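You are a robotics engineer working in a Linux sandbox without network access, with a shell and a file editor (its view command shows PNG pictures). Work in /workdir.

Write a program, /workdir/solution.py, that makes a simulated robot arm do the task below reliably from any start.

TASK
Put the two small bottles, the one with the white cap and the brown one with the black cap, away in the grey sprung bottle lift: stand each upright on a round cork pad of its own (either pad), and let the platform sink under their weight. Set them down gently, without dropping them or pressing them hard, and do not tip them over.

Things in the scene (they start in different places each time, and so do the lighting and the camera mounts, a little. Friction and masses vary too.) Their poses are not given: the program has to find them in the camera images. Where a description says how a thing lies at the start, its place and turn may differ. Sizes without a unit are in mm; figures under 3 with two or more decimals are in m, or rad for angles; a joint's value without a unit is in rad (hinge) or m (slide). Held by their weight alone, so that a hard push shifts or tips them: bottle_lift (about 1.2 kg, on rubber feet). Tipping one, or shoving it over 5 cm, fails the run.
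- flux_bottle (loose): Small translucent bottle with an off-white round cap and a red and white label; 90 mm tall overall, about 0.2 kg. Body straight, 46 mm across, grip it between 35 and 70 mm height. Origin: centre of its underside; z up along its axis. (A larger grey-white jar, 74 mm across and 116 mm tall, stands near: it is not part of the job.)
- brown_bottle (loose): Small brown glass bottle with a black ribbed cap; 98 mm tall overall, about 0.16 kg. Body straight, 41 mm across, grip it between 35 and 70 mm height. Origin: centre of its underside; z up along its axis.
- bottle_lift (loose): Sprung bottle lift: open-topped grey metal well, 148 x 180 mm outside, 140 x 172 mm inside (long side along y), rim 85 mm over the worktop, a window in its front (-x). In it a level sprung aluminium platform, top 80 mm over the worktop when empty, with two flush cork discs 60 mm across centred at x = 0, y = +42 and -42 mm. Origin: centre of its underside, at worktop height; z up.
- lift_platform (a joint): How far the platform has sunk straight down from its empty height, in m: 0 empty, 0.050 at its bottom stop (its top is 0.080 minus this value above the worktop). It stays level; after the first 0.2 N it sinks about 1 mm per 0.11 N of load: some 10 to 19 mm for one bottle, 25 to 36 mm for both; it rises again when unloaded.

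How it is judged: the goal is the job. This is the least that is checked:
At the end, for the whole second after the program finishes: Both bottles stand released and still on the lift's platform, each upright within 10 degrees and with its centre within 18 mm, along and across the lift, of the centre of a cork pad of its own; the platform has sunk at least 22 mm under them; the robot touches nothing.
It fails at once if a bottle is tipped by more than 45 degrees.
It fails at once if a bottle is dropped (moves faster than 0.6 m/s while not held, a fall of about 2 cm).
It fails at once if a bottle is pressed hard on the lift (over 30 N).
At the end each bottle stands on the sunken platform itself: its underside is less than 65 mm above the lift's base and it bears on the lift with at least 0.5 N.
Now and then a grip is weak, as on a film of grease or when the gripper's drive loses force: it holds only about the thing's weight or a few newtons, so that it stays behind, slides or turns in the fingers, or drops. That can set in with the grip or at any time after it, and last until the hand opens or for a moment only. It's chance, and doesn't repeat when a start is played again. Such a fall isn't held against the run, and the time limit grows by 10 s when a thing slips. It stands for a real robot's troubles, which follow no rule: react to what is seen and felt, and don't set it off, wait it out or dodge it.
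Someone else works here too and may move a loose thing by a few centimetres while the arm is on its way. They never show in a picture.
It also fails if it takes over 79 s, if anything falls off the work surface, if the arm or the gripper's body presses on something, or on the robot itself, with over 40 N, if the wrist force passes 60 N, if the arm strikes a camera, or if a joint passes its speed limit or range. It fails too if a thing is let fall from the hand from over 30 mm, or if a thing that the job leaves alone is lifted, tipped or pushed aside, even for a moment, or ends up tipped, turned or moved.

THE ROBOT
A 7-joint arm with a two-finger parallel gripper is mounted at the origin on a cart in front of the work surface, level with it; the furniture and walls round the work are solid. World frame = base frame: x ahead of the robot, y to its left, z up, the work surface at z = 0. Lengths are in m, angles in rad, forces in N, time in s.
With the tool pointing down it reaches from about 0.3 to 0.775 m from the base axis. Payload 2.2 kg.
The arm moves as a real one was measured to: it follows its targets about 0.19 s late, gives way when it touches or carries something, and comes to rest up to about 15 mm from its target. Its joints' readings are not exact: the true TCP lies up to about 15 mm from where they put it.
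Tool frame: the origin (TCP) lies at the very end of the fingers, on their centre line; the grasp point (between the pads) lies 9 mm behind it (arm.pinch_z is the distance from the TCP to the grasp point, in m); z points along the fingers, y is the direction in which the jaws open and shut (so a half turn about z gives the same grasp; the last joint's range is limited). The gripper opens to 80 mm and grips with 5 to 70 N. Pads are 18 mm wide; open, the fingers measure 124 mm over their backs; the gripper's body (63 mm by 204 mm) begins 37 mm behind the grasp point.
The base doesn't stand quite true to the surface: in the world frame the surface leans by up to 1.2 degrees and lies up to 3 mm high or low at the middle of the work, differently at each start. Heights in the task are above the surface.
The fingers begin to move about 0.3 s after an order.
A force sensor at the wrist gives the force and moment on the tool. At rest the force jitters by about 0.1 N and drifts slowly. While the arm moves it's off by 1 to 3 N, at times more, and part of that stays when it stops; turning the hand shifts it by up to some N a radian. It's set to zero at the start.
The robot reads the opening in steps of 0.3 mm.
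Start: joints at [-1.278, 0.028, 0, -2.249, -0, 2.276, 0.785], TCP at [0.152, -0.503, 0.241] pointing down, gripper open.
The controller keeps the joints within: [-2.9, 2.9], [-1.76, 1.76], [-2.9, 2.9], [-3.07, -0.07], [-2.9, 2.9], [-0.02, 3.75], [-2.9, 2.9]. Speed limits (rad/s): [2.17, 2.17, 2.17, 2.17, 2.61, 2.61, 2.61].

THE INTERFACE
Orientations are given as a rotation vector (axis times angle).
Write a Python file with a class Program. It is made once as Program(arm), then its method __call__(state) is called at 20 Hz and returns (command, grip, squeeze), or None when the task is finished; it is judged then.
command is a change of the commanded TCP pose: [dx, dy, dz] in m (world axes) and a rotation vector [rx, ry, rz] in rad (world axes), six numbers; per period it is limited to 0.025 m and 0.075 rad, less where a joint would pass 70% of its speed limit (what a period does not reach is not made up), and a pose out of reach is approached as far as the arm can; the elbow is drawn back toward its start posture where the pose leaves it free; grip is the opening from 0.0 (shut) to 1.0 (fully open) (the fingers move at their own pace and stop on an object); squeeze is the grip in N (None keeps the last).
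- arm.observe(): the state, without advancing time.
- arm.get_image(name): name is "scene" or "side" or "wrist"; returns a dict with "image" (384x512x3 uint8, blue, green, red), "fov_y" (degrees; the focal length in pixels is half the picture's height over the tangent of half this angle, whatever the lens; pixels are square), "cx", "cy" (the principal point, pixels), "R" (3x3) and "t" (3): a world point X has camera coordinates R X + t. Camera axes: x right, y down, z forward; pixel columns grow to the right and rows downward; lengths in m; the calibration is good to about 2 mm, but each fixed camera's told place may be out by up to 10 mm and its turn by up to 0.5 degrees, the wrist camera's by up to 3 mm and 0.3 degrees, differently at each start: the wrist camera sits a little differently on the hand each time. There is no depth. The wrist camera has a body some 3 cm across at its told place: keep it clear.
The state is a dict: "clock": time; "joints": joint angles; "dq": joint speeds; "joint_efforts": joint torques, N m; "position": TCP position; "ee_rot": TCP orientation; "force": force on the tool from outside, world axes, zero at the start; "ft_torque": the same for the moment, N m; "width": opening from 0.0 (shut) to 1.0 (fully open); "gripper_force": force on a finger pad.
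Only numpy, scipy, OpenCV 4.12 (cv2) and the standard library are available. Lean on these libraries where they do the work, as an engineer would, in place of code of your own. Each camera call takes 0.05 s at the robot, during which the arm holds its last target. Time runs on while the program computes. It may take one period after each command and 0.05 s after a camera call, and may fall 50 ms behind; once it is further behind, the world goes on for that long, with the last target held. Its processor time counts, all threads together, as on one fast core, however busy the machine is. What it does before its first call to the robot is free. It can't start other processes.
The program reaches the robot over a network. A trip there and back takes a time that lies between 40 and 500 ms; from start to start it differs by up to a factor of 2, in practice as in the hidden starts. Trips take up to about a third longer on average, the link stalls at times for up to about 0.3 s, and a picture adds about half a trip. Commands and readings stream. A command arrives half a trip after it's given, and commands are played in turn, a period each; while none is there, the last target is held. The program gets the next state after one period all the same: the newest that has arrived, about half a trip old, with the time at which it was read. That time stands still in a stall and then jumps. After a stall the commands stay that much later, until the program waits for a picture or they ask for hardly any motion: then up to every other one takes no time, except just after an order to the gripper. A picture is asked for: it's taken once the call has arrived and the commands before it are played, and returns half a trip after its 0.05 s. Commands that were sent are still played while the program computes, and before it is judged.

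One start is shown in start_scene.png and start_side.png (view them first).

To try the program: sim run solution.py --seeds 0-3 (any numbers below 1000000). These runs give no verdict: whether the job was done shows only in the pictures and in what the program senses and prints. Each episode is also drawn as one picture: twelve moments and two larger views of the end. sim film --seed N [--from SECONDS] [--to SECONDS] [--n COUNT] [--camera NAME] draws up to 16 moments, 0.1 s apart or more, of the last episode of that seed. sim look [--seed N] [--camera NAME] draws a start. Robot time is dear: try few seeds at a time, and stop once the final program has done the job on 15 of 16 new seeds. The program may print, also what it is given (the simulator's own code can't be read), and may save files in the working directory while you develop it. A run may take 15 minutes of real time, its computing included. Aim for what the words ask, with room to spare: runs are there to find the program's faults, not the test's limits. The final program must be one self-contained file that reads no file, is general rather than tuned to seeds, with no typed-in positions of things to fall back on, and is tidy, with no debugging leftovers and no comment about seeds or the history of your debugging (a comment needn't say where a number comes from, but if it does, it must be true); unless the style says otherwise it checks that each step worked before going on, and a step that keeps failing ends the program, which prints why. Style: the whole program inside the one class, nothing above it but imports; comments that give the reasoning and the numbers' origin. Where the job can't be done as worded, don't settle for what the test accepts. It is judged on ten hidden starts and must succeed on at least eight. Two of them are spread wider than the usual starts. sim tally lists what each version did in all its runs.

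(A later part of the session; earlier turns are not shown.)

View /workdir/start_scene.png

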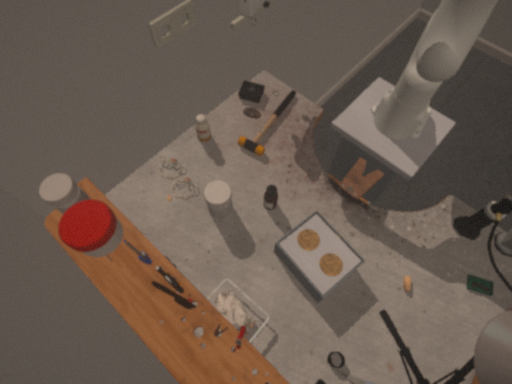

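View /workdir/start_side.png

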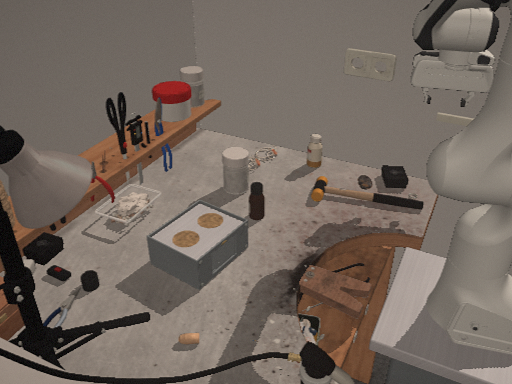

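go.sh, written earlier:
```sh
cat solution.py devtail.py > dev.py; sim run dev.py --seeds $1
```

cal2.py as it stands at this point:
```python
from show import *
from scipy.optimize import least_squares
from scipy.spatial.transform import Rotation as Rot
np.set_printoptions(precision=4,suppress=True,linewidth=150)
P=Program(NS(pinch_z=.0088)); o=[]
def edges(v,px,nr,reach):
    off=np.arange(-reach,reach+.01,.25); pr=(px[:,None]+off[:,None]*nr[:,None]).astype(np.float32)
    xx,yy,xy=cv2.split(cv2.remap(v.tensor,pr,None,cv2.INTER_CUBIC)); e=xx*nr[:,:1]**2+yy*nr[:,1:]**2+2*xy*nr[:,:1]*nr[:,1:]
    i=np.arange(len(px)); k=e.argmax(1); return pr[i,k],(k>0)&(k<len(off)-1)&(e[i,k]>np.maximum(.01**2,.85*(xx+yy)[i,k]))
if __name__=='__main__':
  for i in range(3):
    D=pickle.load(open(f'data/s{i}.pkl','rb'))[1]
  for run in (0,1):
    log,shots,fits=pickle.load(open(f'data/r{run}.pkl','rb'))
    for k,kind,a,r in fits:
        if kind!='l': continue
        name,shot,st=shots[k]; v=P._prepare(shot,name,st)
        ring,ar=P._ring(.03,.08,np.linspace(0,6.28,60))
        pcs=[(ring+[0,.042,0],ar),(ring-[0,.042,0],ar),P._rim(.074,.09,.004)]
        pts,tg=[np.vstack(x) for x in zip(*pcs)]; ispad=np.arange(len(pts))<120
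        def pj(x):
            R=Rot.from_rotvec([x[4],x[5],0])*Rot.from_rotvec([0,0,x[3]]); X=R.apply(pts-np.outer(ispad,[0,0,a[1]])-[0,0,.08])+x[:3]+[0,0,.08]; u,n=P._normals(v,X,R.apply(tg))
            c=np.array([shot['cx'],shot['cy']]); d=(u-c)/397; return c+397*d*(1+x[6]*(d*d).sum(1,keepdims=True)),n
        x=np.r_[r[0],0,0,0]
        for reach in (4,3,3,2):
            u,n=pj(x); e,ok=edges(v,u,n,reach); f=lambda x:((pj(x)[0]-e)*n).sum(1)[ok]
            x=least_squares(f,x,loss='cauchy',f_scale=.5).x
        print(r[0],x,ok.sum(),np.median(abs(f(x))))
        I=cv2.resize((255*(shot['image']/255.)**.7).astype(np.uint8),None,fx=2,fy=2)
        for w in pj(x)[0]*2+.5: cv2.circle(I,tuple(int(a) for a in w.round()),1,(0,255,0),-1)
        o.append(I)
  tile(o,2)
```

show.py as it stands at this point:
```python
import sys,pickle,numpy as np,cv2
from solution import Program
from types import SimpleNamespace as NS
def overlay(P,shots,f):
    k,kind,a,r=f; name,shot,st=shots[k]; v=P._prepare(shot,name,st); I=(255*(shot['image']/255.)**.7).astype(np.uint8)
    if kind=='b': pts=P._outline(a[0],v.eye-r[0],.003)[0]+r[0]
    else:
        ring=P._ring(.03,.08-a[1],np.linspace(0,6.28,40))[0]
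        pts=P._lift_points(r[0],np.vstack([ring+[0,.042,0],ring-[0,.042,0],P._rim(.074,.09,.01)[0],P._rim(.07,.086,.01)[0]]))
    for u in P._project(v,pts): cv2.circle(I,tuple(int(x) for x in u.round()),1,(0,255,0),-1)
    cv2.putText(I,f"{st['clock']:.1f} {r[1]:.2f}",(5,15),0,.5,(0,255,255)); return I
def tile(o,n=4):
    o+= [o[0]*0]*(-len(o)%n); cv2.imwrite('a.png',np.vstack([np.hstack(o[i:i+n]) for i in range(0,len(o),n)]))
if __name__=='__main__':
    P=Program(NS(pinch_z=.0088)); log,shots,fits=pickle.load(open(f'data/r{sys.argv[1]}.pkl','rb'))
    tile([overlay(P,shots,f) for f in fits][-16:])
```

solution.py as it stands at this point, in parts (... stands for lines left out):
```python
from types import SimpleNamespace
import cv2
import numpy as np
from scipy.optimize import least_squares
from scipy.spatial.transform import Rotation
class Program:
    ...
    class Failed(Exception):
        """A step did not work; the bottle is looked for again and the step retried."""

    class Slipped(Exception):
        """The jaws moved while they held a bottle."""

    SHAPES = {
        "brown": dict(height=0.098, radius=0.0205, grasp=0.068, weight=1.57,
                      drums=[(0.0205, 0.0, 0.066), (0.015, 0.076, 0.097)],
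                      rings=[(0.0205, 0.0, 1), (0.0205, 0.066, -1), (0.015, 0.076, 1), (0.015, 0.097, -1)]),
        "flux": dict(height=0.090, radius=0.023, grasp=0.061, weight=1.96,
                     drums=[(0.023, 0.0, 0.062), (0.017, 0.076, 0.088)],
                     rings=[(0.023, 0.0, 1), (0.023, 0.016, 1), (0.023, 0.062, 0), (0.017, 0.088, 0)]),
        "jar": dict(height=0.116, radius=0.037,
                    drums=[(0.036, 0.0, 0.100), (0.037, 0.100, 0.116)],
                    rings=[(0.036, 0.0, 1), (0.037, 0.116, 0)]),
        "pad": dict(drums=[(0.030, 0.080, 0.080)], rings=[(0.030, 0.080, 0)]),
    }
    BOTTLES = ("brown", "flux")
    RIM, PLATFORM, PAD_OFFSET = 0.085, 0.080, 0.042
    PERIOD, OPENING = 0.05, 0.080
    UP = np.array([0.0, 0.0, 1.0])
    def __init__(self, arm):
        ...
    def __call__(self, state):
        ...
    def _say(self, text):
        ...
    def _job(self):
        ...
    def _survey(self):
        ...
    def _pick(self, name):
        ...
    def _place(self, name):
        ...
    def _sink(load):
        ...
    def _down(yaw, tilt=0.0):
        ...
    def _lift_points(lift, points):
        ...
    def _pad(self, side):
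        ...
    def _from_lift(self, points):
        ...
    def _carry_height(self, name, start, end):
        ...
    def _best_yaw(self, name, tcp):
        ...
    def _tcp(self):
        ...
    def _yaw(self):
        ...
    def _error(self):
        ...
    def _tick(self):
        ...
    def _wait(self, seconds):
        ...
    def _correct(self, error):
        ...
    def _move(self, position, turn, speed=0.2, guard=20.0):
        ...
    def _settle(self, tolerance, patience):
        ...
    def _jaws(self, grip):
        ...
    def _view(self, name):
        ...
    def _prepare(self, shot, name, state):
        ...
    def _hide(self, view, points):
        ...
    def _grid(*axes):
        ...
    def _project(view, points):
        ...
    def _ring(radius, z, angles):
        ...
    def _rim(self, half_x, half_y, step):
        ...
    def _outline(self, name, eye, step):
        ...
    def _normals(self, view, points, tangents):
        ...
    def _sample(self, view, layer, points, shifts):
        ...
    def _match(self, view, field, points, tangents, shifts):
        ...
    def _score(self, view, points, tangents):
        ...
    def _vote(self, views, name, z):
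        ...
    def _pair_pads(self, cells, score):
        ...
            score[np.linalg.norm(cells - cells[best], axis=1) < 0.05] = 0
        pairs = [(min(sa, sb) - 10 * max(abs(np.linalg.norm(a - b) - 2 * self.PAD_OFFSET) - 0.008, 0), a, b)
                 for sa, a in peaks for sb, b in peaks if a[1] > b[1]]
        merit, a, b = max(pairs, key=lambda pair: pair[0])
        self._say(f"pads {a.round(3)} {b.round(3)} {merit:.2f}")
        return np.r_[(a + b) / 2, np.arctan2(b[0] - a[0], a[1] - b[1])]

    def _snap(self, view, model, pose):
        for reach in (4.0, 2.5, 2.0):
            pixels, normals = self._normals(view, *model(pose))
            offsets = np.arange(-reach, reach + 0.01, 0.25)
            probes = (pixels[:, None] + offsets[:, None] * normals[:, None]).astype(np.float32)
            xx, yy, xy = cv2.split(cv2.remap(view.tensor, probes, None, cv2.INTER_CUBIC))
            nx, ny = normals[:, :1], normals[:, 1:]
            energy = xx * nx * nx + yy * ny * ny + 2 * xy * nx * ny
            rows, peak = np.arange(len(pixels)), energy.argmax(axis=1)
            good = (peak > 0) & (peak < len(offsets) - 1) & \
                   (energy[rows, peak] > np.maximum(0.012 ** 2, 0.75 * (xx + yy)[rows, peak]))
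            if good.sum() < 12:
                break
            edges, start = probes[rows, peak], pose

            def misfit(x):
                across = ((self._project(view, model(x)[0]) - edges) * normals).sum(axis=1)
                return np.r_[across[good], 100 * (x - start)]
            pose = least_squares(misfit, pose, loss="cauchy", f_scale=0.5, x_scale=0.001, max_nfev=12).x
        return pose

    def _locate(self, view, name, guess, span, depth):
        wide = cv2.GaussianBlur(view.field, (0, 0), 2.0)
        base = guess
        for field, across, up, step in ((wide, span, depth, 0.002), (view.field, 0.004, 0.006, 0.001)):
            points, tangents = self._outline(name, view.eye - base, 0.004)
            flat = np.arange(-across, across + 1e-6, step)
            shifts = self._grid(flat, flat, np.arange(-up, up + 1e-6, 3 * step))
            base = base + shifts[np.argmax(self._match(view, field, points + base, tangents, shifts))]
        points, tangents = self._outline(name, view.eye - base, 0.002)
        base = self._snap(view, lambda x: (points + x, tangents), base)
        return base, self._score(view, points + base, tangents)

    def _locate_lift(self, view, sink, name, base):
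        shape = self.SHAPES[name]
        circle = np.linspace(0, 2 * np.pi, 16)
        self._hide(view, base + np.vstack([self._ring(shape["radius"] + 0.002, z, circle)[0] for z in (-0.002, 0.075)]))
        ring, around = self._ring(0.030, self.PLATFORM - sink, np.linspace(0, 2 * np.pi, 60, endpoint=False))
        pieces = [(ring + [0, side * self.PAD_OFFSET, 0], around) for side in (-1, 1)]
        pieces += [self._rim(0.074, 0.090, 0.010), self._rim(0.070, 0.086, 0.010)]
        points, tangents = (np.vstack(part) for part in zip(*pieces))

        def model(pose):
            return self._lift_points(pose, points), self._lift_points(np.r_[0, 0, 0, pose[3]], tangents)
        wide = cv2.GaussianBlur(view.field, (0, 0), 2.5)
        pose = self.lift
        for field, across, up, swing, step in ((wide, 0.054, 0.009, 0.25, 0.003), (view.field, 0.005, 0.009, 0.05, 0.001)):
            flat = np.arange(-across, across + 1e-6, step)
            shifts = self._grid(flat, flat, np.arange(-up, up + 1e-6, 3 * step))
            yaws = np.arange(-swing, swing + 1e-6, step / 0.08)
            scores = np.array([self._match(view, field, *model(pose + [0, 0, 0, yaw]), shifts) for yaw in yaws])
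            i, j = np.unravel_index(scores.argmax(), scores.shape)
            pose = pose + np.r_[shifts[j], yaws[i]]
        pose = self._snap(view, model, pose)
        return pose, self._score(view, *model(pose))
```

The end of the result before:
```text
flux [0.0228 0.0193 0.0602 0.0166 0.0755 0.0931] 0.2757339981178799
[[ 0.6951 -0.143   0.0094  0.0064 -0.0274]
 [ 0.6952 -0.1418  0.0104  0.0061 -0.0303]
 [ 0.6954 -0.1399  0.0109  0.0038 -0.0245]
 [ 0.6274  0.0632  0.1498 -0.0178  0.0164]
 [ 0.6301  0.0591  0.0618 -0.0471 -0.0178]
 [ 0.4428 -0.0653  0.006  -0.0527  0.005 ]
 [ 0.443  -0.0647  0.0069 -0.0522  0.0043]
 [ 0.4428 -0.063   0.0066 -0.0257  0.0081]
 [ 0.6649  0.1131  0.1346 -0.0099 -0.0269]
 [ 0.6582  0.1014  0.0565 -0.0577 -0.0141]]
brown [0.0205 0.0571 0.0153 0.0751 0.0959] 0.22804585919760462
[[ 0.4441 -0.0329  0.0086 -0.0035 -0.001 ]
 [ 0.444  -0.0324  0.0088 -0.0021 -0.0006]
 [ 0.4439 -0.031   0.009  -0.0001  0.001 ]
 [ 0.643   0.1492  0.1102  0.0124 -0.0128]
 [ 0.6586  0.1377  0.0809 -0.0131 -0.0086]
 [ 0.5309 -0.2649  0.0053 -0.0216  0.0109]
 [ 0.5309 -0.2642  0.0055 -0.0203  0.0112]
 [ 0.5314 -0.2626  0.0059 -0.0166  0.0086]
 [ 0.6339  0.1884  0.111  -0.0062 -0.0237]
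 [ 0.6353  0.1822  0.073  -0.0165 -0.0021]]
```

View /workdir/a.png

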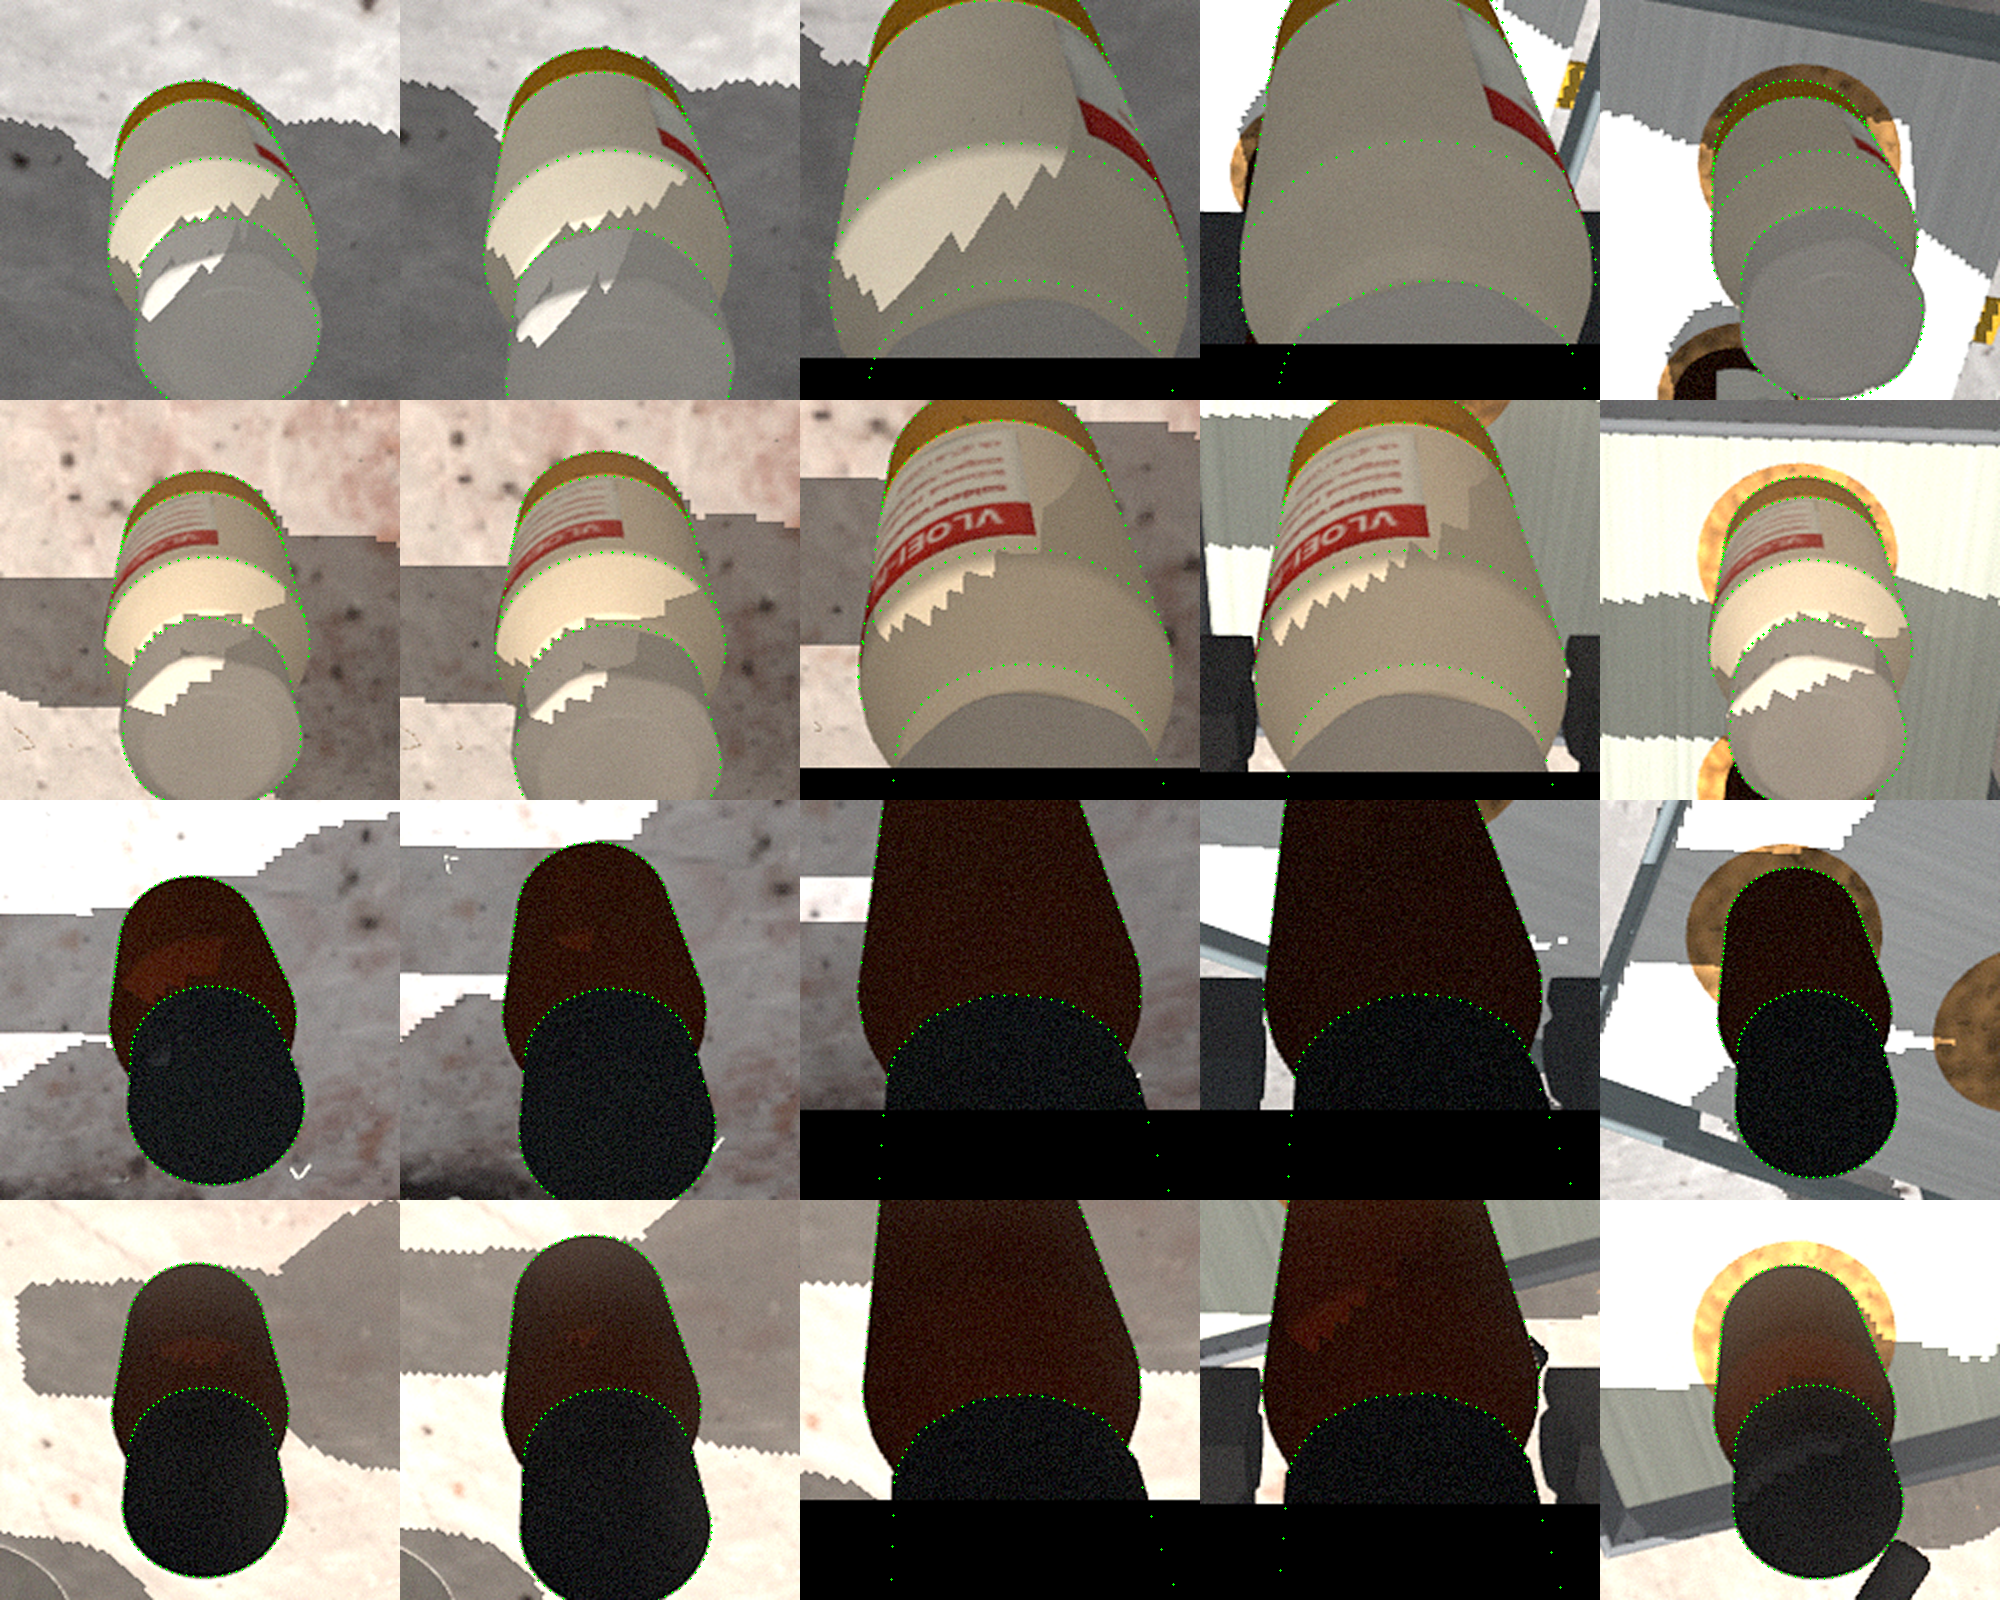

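```bash
cd /workdir; python3 - <<'E'
s=open('solution.py').read()
s=s.replace('''[(0.0205, 0.0, 0.066), (0.015, 0.076, 0.097)]''','''[(0.0205, 0.0, 0.057), (0.0153, 0.075, 0.096)]''')
s=s.replace('''[(0.0205, 0.0, 1), (0.0205, 0.066, -1), (0.015, 0.076, 1), (0.015, 0.097, -1)]''','''[(0.0205, 0.001, 1), (0.0205, 0.057, -1), (0.0153, 0.075, 1), (0.0153, 0.096, -1)]''')
s=s.replace('''[(0.023, 0.0, 0.062), (0.017, 0.076, 0.088)]''','''[(0.023, 0.0, 0.060), (0.0166, 0.079, 0.092)]''')
s=s.replace('''[(0.023, 0.0, 1), (0.023, 0.016, 1), (0.023, 0.062, 0), (0.017, 0.088, 0)]''','''[(0.0228, 0.001, 1), (0.023, 0.019, 1), (0.023, 0.060, 0), (0.0166, 0.092, 0)]''')
a=s.index("        points, tangents = self._outline(name, view.eye - base, 0.002)"); b=s.index("    def _locate_lift")
s=s[:a]+'''        points, tangents = self._outline(name, view.eye - base, 0.002)
        waist = 0.05 * self.UP

        def model(pose):
            lean = Rotation.from_rotvec(np.r_[pose[3:], 0.0])
            return lean.apply(points - waist) + pose[:3], lean.apply(tangents)
        pose = self._snap(view, model, np.r_[base + waist, 0.0, 0.0], np.array([100, 100, 100, 30, 30]))
        axis = Rotation.from_rotvec(np.r_[pose[3:], 0.0]).apply(self.UP)
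        self.axis = axis
        return pose[:3] - 0.05 * axis, self._score(view, *model(pose))

'''+s[b:]
s=s.replace("def _snap(self, view, model, pose):\n        for reach in (4.0, 2.5, 2.0):","def _snap(self, view, model, pose, stiffness=100.0):\n        start = pose\n        for reach in (5.0, 3.0, 2.0):")
s=s.replace("edges, start = probes[rows, peak], pose","edges = probes[rows, peak]").replace("100 * (x - start)","stiffness * (x - start)").replace("f_scale=0.5,","f_scale=reach / 4,")
open('solution.py','w').write(s)
E
cat > re.py.txt <<'E'
E
cat > refit.py <<'E'
from show import *
np.set_printoptions(precision=4,suppress=True,linewidth=150)
P=Program(NS(pinch_z=.0088))
for run in sys.argv[1:]:
    log,shots,fits=pickle.load(open(f'data/r{run}.pkl','rb'))
    for k,kind,a,r in fits:
        if kind=='b':
            v=P._prepare(shots[k][1],'wrist',shots[k][2]); b,s=P._locate(v,*a); print(run,a[0],r[0],b,P.axis[:2],round(r[1],2),round(s,2))
E
rm re.py.txt; python3 refit.py 0 1; sh go.sh 2-7
```

```text
0 brown [ 0.4442 -0.0327  0.0084] [ 0.4441 -0.0329  0.0089] [0.0016 0.0039] 0.82 0.96
0 brown [ 0.4439 -0.0323  0.0081] [ 0.444  -0.0324  0.009 ] [0.0015 0.0024] 0.78 0.95
0 brown [ 0.4438 -0.031   0.0074] [ 0.4439 -0.0309  0.0092] [ 0.0024 -0.0002] 0.7 0.89
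0 brown [0.6424 0.1488 0.1097] [0.643  0.1493 0.1103] [-0.0113 -0.014 ] 0.8 0.86
0 brown [0.6579 0.1381 0.08  ] [0.6586 0.1377 0.0812] [-0.0058  0.0136] 0.73 0.94
0 flux [ 0.6935 -0.1436  0.0077] [ 0.6952 -0.1427  0.0109] [-0.0237 -0.0059] 0.66 0.78
0 flux [ 0.6934 -0.1424  0.0085] [ 0.6955 -0.1414  0.0121] [-0.0261 -0.0043] 0.65 0.76
0 flux [ 0.6937 -0.1406  0.0104] [ 0.6955 -0.1397  0.0112] [-0.0255 -0.0079] 0.75 0.79
0 flux [0.6278 0.0638 0.1515] [0.6276 0.064  0.1483] [ 0.0074 -0.0029] 0.74 0.76
0 flux [0.6291 0.0608 0.0605] [0.6301 0.0588 0.0645] [-0.0174  0.0328] 0.52 0.72
1 brown [ 0.5308 -0.2646  0.0072] [ 0.5309 -0.2649  0.0054] [0.0099 0.02  ] 0.83 0.94
1 brown [ 0.531  -0.2639  0.0066] [ 0.5309 -0.2641  0.0056] [0.0105 0.0192] 0.82 0.95
1 brown [ 0.5316 -0.262   0.0058] [ 0.5313 -0.2626  0.0061] [0.0082 0.0147] 0.76 0.92
1 brown [0.6336 0.1887 0.1114] [0.6339 0.1884 0.1112] [-0.0246  0.0042] 0.71 0.89
1 brown [0.6354 0.1823 0.0742] [0.6353 0.1822 0.0733] [-0.0012  0.0137] 0.8 0.91
1 flux [ 0.4431 -0.0654  0.0143] [ 0.4428 -0.0657  0.0076] [0.0062 0.0517] 0.57 0.81
1 flux [ 0.4432 -0.0656  0.0167] [ 0.4429 -0.0652  0.0085] [0.0058 0.0516] 0.59 0.77
1 flux [ 0.4429 -0.0607  0.0067] [ 0.4426 -0.0625  0.0051] [0.0139 0.0077] 0.63 0.65
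1 flux [0.665  0.112  0.1393] [0.6649 0.113  0.1351] [-0.0099 -0.0145] 0.64 0.7
1 flux [0.6581 0.1027 0.0548] [0.6584 0.1015 0.0584] [-0.0117  0.0493] 0.58 0.83
seed 2: ran (41.74 s, 2.11 s of it while the program computed)
  peaks (forces smoothed over 0.04 s; joint_speed as a share of its limit): {'wrist_N': 2.95, 'joint_speed': 0.35}; upsets: ['flux_bottle was moved 19 mm at 5.5 s']
  printed:
    data/r4.pkl
      3.0 s: pads [0.598 0.216 0.   ] [0.574 0.12  0.   ] 0.56
      3.0 s: brown at [ 0.544 -0.369  0.   ] 0.51
      3.0 s: flux at [ 0.532 -0.294  0.   ] 0.39
      3.0 s: jar at [ 0.49  -0.138  0.   ] 0.54
      6.2 s: hover [ 0.5376 -0.3934  0.0018] 0.95
      7.3 s: hover [ 0.5371 -0.3931  0.0013] 0.95
      9.2 s: near [ 0.5377 -0.3921  0.0016] 0.97
     10.6 s: down [ 0.5387 -0.3906  0.0023] 0.91
     11.6 s: width 0.0402 force 30.0
     17.3 s: hang [ 0.0005  0.0015 -0.0588] was [ 0.      0.0023 -0.0587] 0.89
     17.3 s: lift [ 0.5913  0.1581  0.0087 -0.2851] 0.91
     22.4 s: placed [ 0.0033 -0.0013 -0.0103] 0.89
     25.1 s: hover [ 0.5579 -0.2939  0.0042] 0.76
     26.6 s: hover [ 0.5577 -0.2949  0.0047] 0.82
     28.4 s: near [ 0.5583 -0.2942  0.0052] 0.82
     29.8 s: down [ 0.5585 -0.2915  0.0026] 0.77
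     31.1 s: width 0.0443 force 30.0
     35.2 s: hang [-0.0001  0.0027 -0.0548] was [ 0.0008  0.0025 -0.0556] 0.78
     35.2 s: lift [ 0.5906  0.1581  0.0073 -0.2794] 0.83
     40.3 s: placed [ 0.0035 -0.0036 -0.0275] 0.89
     40.3 s: both bottles stand on their pads
seed 3: ran (42.49 s, 2.02 s of it while the program computed)
  peaks (forces smoothed over 0.04 s; joint_speed as a share of its limit): {'wrist_N': 2.97, 'joint_speed': 0.51}; upsets: ['flux_bottle was moved 25 mm at 9.0 s']
  printed:
    data/r5.pkl
      3.2 s: pads [0.433 0.156 0.   ] [0.436 0.069 0.   ] 0.74
      3.2 s: brown at [ 0.685 -0.234  0.   ] 0.79
      3.2 s: flux at [ 0.457 -0.423  0.   ] 0.63
      3.2 s: jar at [ 0.394 -0.171  0.   ] 0.55
      6.4 s: hover [ 0.6853 -0.2331  0.0066] 0.94
      8.4 s: near [ 0.6855 -0.2324  0.0069] 0.94
      9.8 s: down [ 0.686  -0.2305  0.0074] 0.85
     10.8 s: width 0.0402 force 29.9
     15.8 s: hang [ 0.0002 -0.0012 -0.0612] was [-0.0006  0.0019 -0.0589] 0.59
     15.8 s: lift [0.4408 0.1185 0.0024 0.0719] 0.90
     20.9 s: placed [-0.0001 -0.0007 -0.0127] 0.95
     23.8 s: hover [ 0.442  -0.3985  0.0027] 0.76
     25.5 s: hover [ 0.4423 -0.3985  0.0017] 0.75
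     27.7 s: near [ 0.4437 -0.3972  0.0036] 0.73
     29.1 s: down [ 0.4443 -0.3963  0.0018] 0.71
     30.2 s: width 0.0443 force 30.0
     35.4 s: hang [-0.0007 -0.0011 -0.0573] was [-0.0003  0.0021 -0.0547] 0.74
     35.4 s: lift [4.400e-01 1.156e-01 3.000e-04 6.930e-02] 0.69
     41.0 s: placed [ 0.0029 -0.0003 -0.0298] 0.65
     41.0 s: both bottles stand on their pads
seed 4: ran (39.57 s, 1.62 s of it while the program computed)
  peaks (forces smoothed over 0.04 s; joint_speed as a share of its limit): {'wrist_N': 3.05, 'joint_speed': 0.65}
  printed:
    data/r2.pkl
      3.2 s: pads [0.622 0.135 0.   ] [0.598 0.051 0.   ] 0.74
      3.2 s: brown at [ 0.466 -0.432  0.   ] 0.66
      3.2 s: flux at [ 0.496 -0.279  0.   ] 0.60
      3.2 s: jar at [ 0.682 -0.159  0.   ] 0.72
      7.0 s: hover [ 0.4662 -0.4298  0.0077] 0.94
      8.1 s: near [ 0.4668 -0.4291  0.0078] 0.95
      9.5 s: down [ 0.4683 -0.4273  0.0091] 0.71
     10.5 s: width 0.0402 force 30.0
     15.3 s: hang [ 0.0029  0.0023 -0.0592] was [ 0.0022  0.0016 -0.0585] 0.90
     15.3 s: lift [ 0.6225  0.094   0.0059 -0.2829] 0.81
     20.3 s: placed [ 0.0017 -0.0029 -0.0127] 0.93
     22.8 s: hover [ 0.4966 -0.2751  0.009 ] 0.83
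     24.8 s: near [ 0.4974 -0.2739  0.009 ] 0.82
     26.7 s: down [ 0.4981 -0.2725  0.0089] 0.84
     27.8 s: width 0.0443 force 29.9
     32.5 s: hang [-0.0004 -0.0024 -0.0554] was [ 0.0019  0.0012 -0.053 ] 0.88
     32.5 s: lift [ 0.6213  0.0907  0.0035 -0.2821] 0.79
     38.1 s: placed [ 0.0017  0.0031 -0.026 ] 0.68
     38.1 s: both bottles stand on their pads
seed 5: ran (36.13 s, 1.91 s of it while the program computed)
  peaks (forces smoothed over 0.04 s; joint_speed as a share of its limit): {'wrist_N': 2.89, 'joint_speed': 0.62}
  printed:
    data/r3.pkl
      3.2 s: pads [0.541 0.117 0.   ] [0.529 0.033 0.   ] 0.85
      3.2 s: brown at [ 0.412 -0.117  0.   ] 0.80
      3.2 s: flux at [ 0.505 -0.174  0.   ] 0.65
      3.2 s: jar at [ 0.508 -0.372  0.   ] 0.71
      6.4 s: hover [ 0.4164 -0.1134  0.002 ] 0.94
      7.5 s: near [ 0.4166 -0.1123  0.0022] 0.94
      9.6 s: down [ 0.417  -0.1107  0.0027] 0.87
     10.6 s: width 0.0402 force 30.0
     13.7 s: hang [ 0.0018  0.0025 -0.058 ] was [ 0.0006  0.0019 -0.0594] 0.89
     13.7 s: lift [ 0.5426  0.08    0.0067 -0.1387] 0.93
     18.5 s: placed [ 0.0033 -0.0055 -0.0122] 0.92
     20.7 s: hover [ 0.5079 -0.1692  0.0041] 0.89
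     22.2 s: near [ 0.5088 -0.168   0.0052] 0.85
     23.6 s: down [ 0.5077 -0.1667  0.0021] 0.82
     24.6 s: width 0.0443 force 30.0
     29.1 s: hang [ 0.0001  0.0014 -0.0566] was [-0.0012  0.0007 -0.056 ] 0.88
     29.1 s: lift [ 0.5385  0.0761  0.0043 -0.1426] 0.84
     34.7 s: placed [ 0.0005 -0.0033 -0.0275] 0.86
     34.7 s: both bottles stand on their pads
seed 6: ran (40.48 s, 1.97 s of it while the program computed)
  peaks (forces smoothed over 0.04 s; joint_speed as a share of its limit): {'wrist_N': 2.74, 'joint_speed': 0.63}
  printed:
    data/r6.pkl
      3.3 s: pads [0.502 0.102 0.   ] [0.493 0.018 0.   ] 0.92
      3.3 s: brown at [ 0.487 -0.453  0.   ] 0.70
      3.3 s: flux at [ 0.589 -0.225  0.   ] 0.61
      3.3 s: jar at [ 0.466 -0.18   0.   ] 0.76
      6.8 s: hover [ 0.4856 -0.4476  0.0099] 0.95
      8.0 s: near [ 0.486  -0.4472  0.01  ] 0.96
      9.7 s: down [ 0.4878 -0.4456  0.011 ] 0.70
     10.8 s: width 0.0402 force 29.9
     16.5 s: hang [ 0.0018 -0.0021 -0.0591] was [ 0.0026  0.0007 -0.0595] 0.91
     16.5 s: lift [ 0.5056  0.0616  0.0116 -0.0795] 0.91
     21.8 s: placed [ 0.0044 -0.0017 -0.0143] 0.94
     24.6 s: hover [ 0.5864 -0.2252  0.0077] 0.81
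     26.4 s: near [ 0.5874 -0.2244  0.0104] 0.81
     27.9 s: down [ 0.5881 -0.2228  0.0112] 0.86
     29.0 s: width 0.0443 force 29.9
     33.4 s: hang [-0.0009 -0.0011 -0.0549] was [ 0.001   0.0011 -0.0524] 0.88
     33.4 s: lift [ 0.5028  0.0605  0.0091 -0.0777] 0.79
     39.0 s: placed [ 0.0011 -0.0022 -0.0271] 0.89
     39.0 s: both bottles stand on their pads
seed 7: ran (39.41 s, 1.6 s of it while the program computed)
  peaks (forces smoothed over 0.04 s; joint_speed as a share of its limit): {'wrist_N': 2.9, 'joint_speed': 0.53}
  printed:
    data/r7.pkl
      3.1 s: pads [0.628 0.183 0.   ] [0.613 0.093 0.   ] 0.63
      3.1 s: brown at [ 0.604 -0.315  0.   ] 0.67
      3.1 s: flux at [ 0.496 -0.39   0.   ] 0.58
      3.1 s: jar at [ 0.451 -0.18   0.   ] 0.54
      6.1 s: hover [ 0.6061 -0.3212  0.0056] 0.92
      7.9 s: near [ 0.6061 -0.3204  0.0056] 0.90
      9.2 s: down [ 0.607  -0.3186  0.0061] 0.81
     10.2 s: width 0.0402 force 30.0
     15.6 s: hang [ 0.0005 -0.0004 -0.0588] was [-0.0002  0.0025 -0.0587] 0.83
     15.6 s: lift [ 0.6286  0.1342  0.0138 -0.1771] 0.89
     20.1 s: placed [-0.     -0.0009 -0.0139] 0.90
     23.0 s: hover [ 0.4965 -0.3916  0.0061] 0.75
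     24.9 s: near [ 0.4972 -0.3908  0.0058] 0.73
     26.3 s: down [ 0.497  -0.3894  0.0026] 0.62
     27.3 s: width 0.0443 force 30.0
     32.5 s: hang [ 0.0013 -0.001  -0.0543] was [-0.001   0.0023 -0.0554] 0.78
     32.5 s: lift [ 0.6285  0.1307  0.0105 -0.1811] 0.78
     38.0 s: placed [ 0.0016 -0.0019 -0.0285] 0.77
     38.0 s: both bottles stand on their pads
seed 2 drawn, picture: /workdir/pics/film_12_2.png
seed 3 drawn, picture: /workdir/pics/film_12_3.png
seed 4 drawn, picture: /workdir/pics/film_12_4.png
seed 5 drawn, picture: /workdir/pics/film_12_5.png
seed 6 drawn, picture: /workdir/pics/film_12_6.png
seed 7 drawn, picture: /workdir/pics/film_12_7.png
6 run
```

```bash
cd /workdir; cat > plot.py <<'E'
import sys,pickle,numpy as np,cv2
from scipy.spatial.transform import Rotation as Rot
np.set_printoptions(precision=2,suppress=True,linewidth=170)
def plot(log,W=1800,H=190,t0=0,t1=1e9):
    log=[l for l in log if t0<=l[0]['clock']<=t1]
    g=lambda k:np.array([l[0][k] for l in log]); t=g('clock'); goal=np.array([l[1] for l in log]); o=[]
    for nm,Y in (('z',np.c_[g('position')[:,2],goal[:,2]].clip(0,.3)),('err',(g('position')-goal).clip(-.012,.012)),('F',g('force')),('w',g('width')[:,None]*80),('gf',g('gripper_force')[:,None]),('trim',np.array([l[3][:3] for l in log]))):
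        I=np.full((H,W,3),255,np.uint8); lo,hi=Y.min(),Y.max()+1e-9
        for s in range(int(t[0])+1,int(t[-1])+1):
            x=int((s-t[0])/(t[-1]-t[0])*W); cv2.line(I,(x,0),(x,H),(225,225,225)); cv2.putText(I,str(s),(x,H-2),0,.35,(0,0,0))
        y0=int((hi-0)/(hi-lo)*(H-10)+5); cv2.line(I,(0,y0),(W,y0),(180,180,180))
        for y,c in zip(Y.T,((0,0,255),(0,150,0),(255,0,0))): cv2.polylines(I,[np.c_[(t-t[0])/(t[-1]-t[0])*W,(hi-y)/(hi-lo)*(H-10)+5].astype(np.int32)],False,c)
        cv2.putText(I,f'{nm} {lo:.3f}..{hi:.3f}',(3,14),0,.5,(0,0,0)); o.append(I)
    cv2.imwrite('a.png',np.vstack(o))
if __name__=='__main__':
    plot(pickle.load(open(f'data/r{sys.argv[1]}.pkl','rb'))[0],t0=float(sys.argv[2]) if len(sys.argv)>2 else 0,t1=float(sys.argv[3]) if len(sys.argv)>3 else 1e9)
E
python3 plot.py 5; python3 -c "
from plot import *
for r in range(8):
  log=pickle.load(open(f'data/r{r}.pkl','rb'))[0]; q=np.array([l[0]['joints'] for l in log]); dq=np.array([l[0]['dq'] for l in log])
  rel=np.array([np.arctan2(*Rot.from_rotvec(l[0]['ee_rot']).apply([1,0,0])[1::-1])-np.arctan2(*l[0]['position'][1::-1]) for l in log]); d=(q[:,6]+rel-.785+np.pi)%(2*np.pi)-np.pi
  print(q.min(0),q.max(0),abs(dq).max(0),round(d.min(),2),round(d.max(),2))
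"
```

View /workdir/a.png

```text
[-1.28 -0.34 -0.18 -2.61 -0.06  2.09 -0.09] [ 0.25  0.82  0.26 -1.5   0.19  2.8   2.6 ] [0.47 0.55 0.21 0.8  0.2  0.5  1.45] -0.13 0.05
[-1.28 -0.34 -0.11 -2.6  -0.15  2.09  0.3 ] [ 0.24  0.6   0.22 -1.72  0.19  2.79  2.7 ] [0.47 0.57 0.21 0.81 0.4  0.52 1.46] -0.12 0.12
[-1.28 -0.34 -0.15 -2.32 -0.08  2.09 -0.45] [ 0.17  0.61  0.22 -1.79  0.19  2.63  2.61] [0.47 0.57 0.23 0.45 0.2  0.39 1.7 ] -0.14 0.06
[-1.28 -0.34 -0.14 -2.63 -0.05  2.09  0.3 ] [ 0.17  0.43  0.22 -1.98  0.19  2.84  2.62] [0.46 0.51 0.23 0.67 0.19 0.52 1.62] -0.13 0.04
[-1.28 -0.34 -0.15 -2.32 -0.07  2.09  0.3 ] [ 0.28  0.71  0.22 -1.71  0.19  2.52  2.64] [0.49 0.67 0.21 0.41 0.34 0.35 0.9 ] -0.12 0.05
[-1.28 -0.34 -0.34 -2.58 -0.04  2.09  0.  ] [ 0.32  0.86  0.3  -1.41  0.19  2.69  2.46] [0.55 0.8  0.39 0.75 0.3  0.39 1.34] -0.12 0.02
[-1.28 -0.34 -0.12 -2.41 -0.04  2.09  0.08] [ 0.16  0.67  0.26 -1.76  0.19  2.61  2.53] [0.49 0.65 0.21 0.47 0.19 0.36 1.63] -0.12 0.03
[-1.28 -0.35 -0.17 -2.32 -0.07  2.09  0.03] [ 0.24  0.75  0.22 -1.62  0.19  2.51  2.62] [0.52 0.69 0.21 0.47 0.21 0.31 1.39] -0.12 0.05
```

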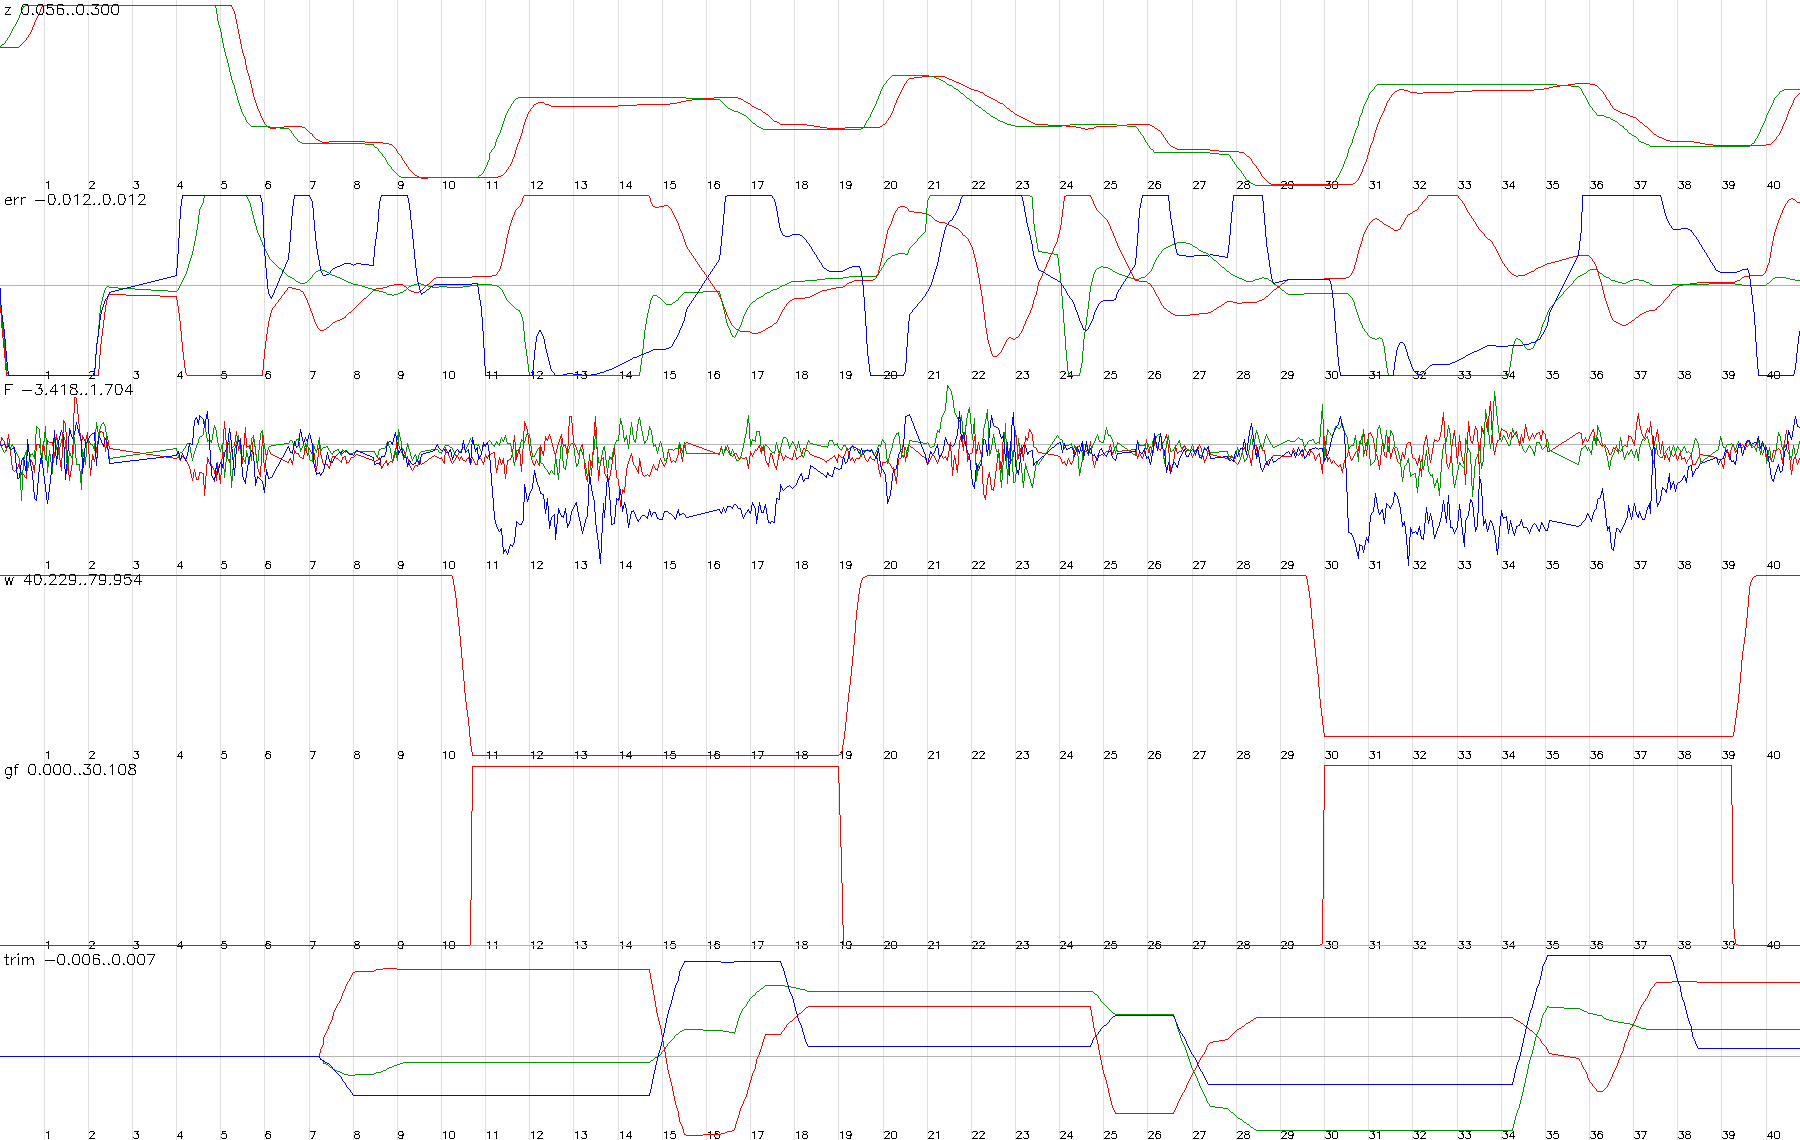

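```bash
cd /workdir; python3 -c "
from plot import *
np.set_printoptions(precision=1)
for r in range(8):
  log,shots,fits=pickle.load(open(f'data/r{r}.pkl','rb')); t=np.array([l[0]['clock'] for l in log]); g=np.array([l[1] for l in log]); grip=np.array([l[4] for l in log])
  def e(i):
    l=log[i]; d=(l[1]+l[3][:3]-l[0]['position'])*1000; b=np.arctan2(l[1][1],l[1][0]); w=((Rot.from_rotvec(l[3][3:])*Rot.from_rotvec(l[2])*Rot.from_rotvec(l[0]['ee_rot']).inv()).as_rotvec())*1000
    R=Rot.from_rotvec([0,0,-b]); return np.r_[R.apply(d),R.apply(w)]
  c=np.where(np.diff(grip)<0)[0]; o=np.where(np.diff(grip)>0)[0]
  print(r,'grasp',e(c[0]),e(c[1]),'rel',e(o[0]),e(o[1]),'up',e(len(log)-1))
  for k in c:
    up=k+np.argmax((np.diff(g[k:,2])==0)&(g[k:-1,2]>.14)); print('     carry z',[round(e(i)[2]) for i in range(up+8,up+50,6)],'r',round(np.hypot(*g[k,:2]),2))
"
```

```text
0 grasp [  4.7   0.8  -2.1  -7.8 -13.1  -6. ] [  6.4  -0.3  -4.   19.3 -15.    3.7] rel [  2.3   3.2  -2.9  18.  -20.7   8.9] [  6.   -0.1  -9.5  -7.9 -17.4  -8.1] up [ -4.   -0.8   1.7 -11.3  16.2  -9.3]
     carry z [5, 0, -5, -5, -2, 2, -5] r 0.45
     carry z [5, 7, 9, 7, 7, 7, 8] r 0.71
1 grasp [  7.2   1.   -1.3   3.4 -17.2 -17.4] [  5.8   0.8  -1.9   8.5 -15.   -6.1] rel [  6.8   4.2  -2.2  14.1 -25.2   5.6] [  1.9  -0.8  -3.4  -7.4 -18.3  13.7] up [-4.1  1.5  1.6  5.6 16.4  8.1]
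     carry z [4, 7, 8, 7, 6, 1, 0] r 0.59
     carry z [8, 2, -3, -3, -2, 3, -16] r 0.45
2 grasp [  4.4  -2.5  -2.7   1.2 -12.7   8.2] [  4.5  -2.   -1.7  -0.6 -13.2   9.4] rel [  1.3   4.7  -2.3  15.5 -18.1  -8. ] [ -2.4   1.3  -5.7 -10.6  -8.4  -6.2] up [ -3.9   0.9  13.5 -12.8  12.2  -6.1]
     carry z [3, 6, 8, 6, 6, 6, 5] r 0.63
     carry z [6, 6, 8, 9, 9, 4, 3] r 0.57
3 grasp [  3.8   0.8  -4.1  -2.6 -12.5  -8.3] [  5.7   0.6  -2.5  17.8 -13.9   2.6] rel [  4.2   0.7  -2.4  -5.3 -26.8  -9.9] [  2.1  -0.4  -5.7 -12.  -16.5   5.3] up [-3.8 -0.2  8.6 -8.8 11.8  4.7]
     carry z [5, 3, -1, -2, -1, 2, -13] r 0.43
     carry z [6, 6, 8, 8, 8, 8, 7] r 0.54
4 grasp [  7.6   1.2  -4.   20.5 -17.3 -22.3] [  6.4  -1.1  -1.1  -3.8 -17.5  -9.7] rel [  1.8   3.5  -5.1  13.3 -18.5   6.6] [ -0.3   0.1  -4.  -13.7 -14.3  -8.8] up [-4.3  1.9  2.3  1.6 15.4 -9.7]
     carry z [5, 8, 8, 7, 7, 6, 6] r 0.67
     carry z [7, 8, 9, 8, 7, 7, 6] r 0.63
5 grasp [  7.1   1.8  -2.4   8.1 -17.  -17.6] [  6.8  -1.8  -3.1  -3.2 -13.2  -9.4] rel [  6.4   2.2  -4.8  -3.3 -14.3 -12.9] [  5.4   1.   -5.4  -9.8 -16.6  -5.9] up [-5.2  2.3  5.7  4.2 10.3 -7.8]
     carry z [4, 8, 9, 9, 9, 9, 8] r 0.72
     carry z [6, 8, 10, 9, 8, 8, 7] r 0.6
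6 grasp [  3.   -2.4  -2.2   0.8 -14.5   7.4] [  6.   -2.   -1.2  -0.3 -15.3  14.2] rel [  2.4   0.2  -3.7  -8.4 -16.   -7.9] [  5.2   1.1  -5.3 -10.7 -16.7  -5.6] up [-4.8  0.8  4.1 -9.1 12.8 -6.7]
     carry z [5, 7, 9, 8, 8, 7, 7] r 0.66
     carry z [5, 9, 9, 8, 8, 7, 7] r 0.63
7 grasp [  6.8  -2.3  -1.8 -12.8 -15.8  16. ] [  6.4  -1.8  -1.9  -3.  -14.2 -10.2] rel [  4.2   3.   -4.3  12.8 -23.4  10.3] [  1.7  -0.3  -4.7 -13.8 -17.   -5.5] up [ -3.9   0.2   2.3 -11.   15.6  -5.4]
     carry z [10, 5, 9, 7, 7, 7, 6] r 0.69
     carry z [6, 8, 9, 7, 7, 7, 6] r 0.63
```

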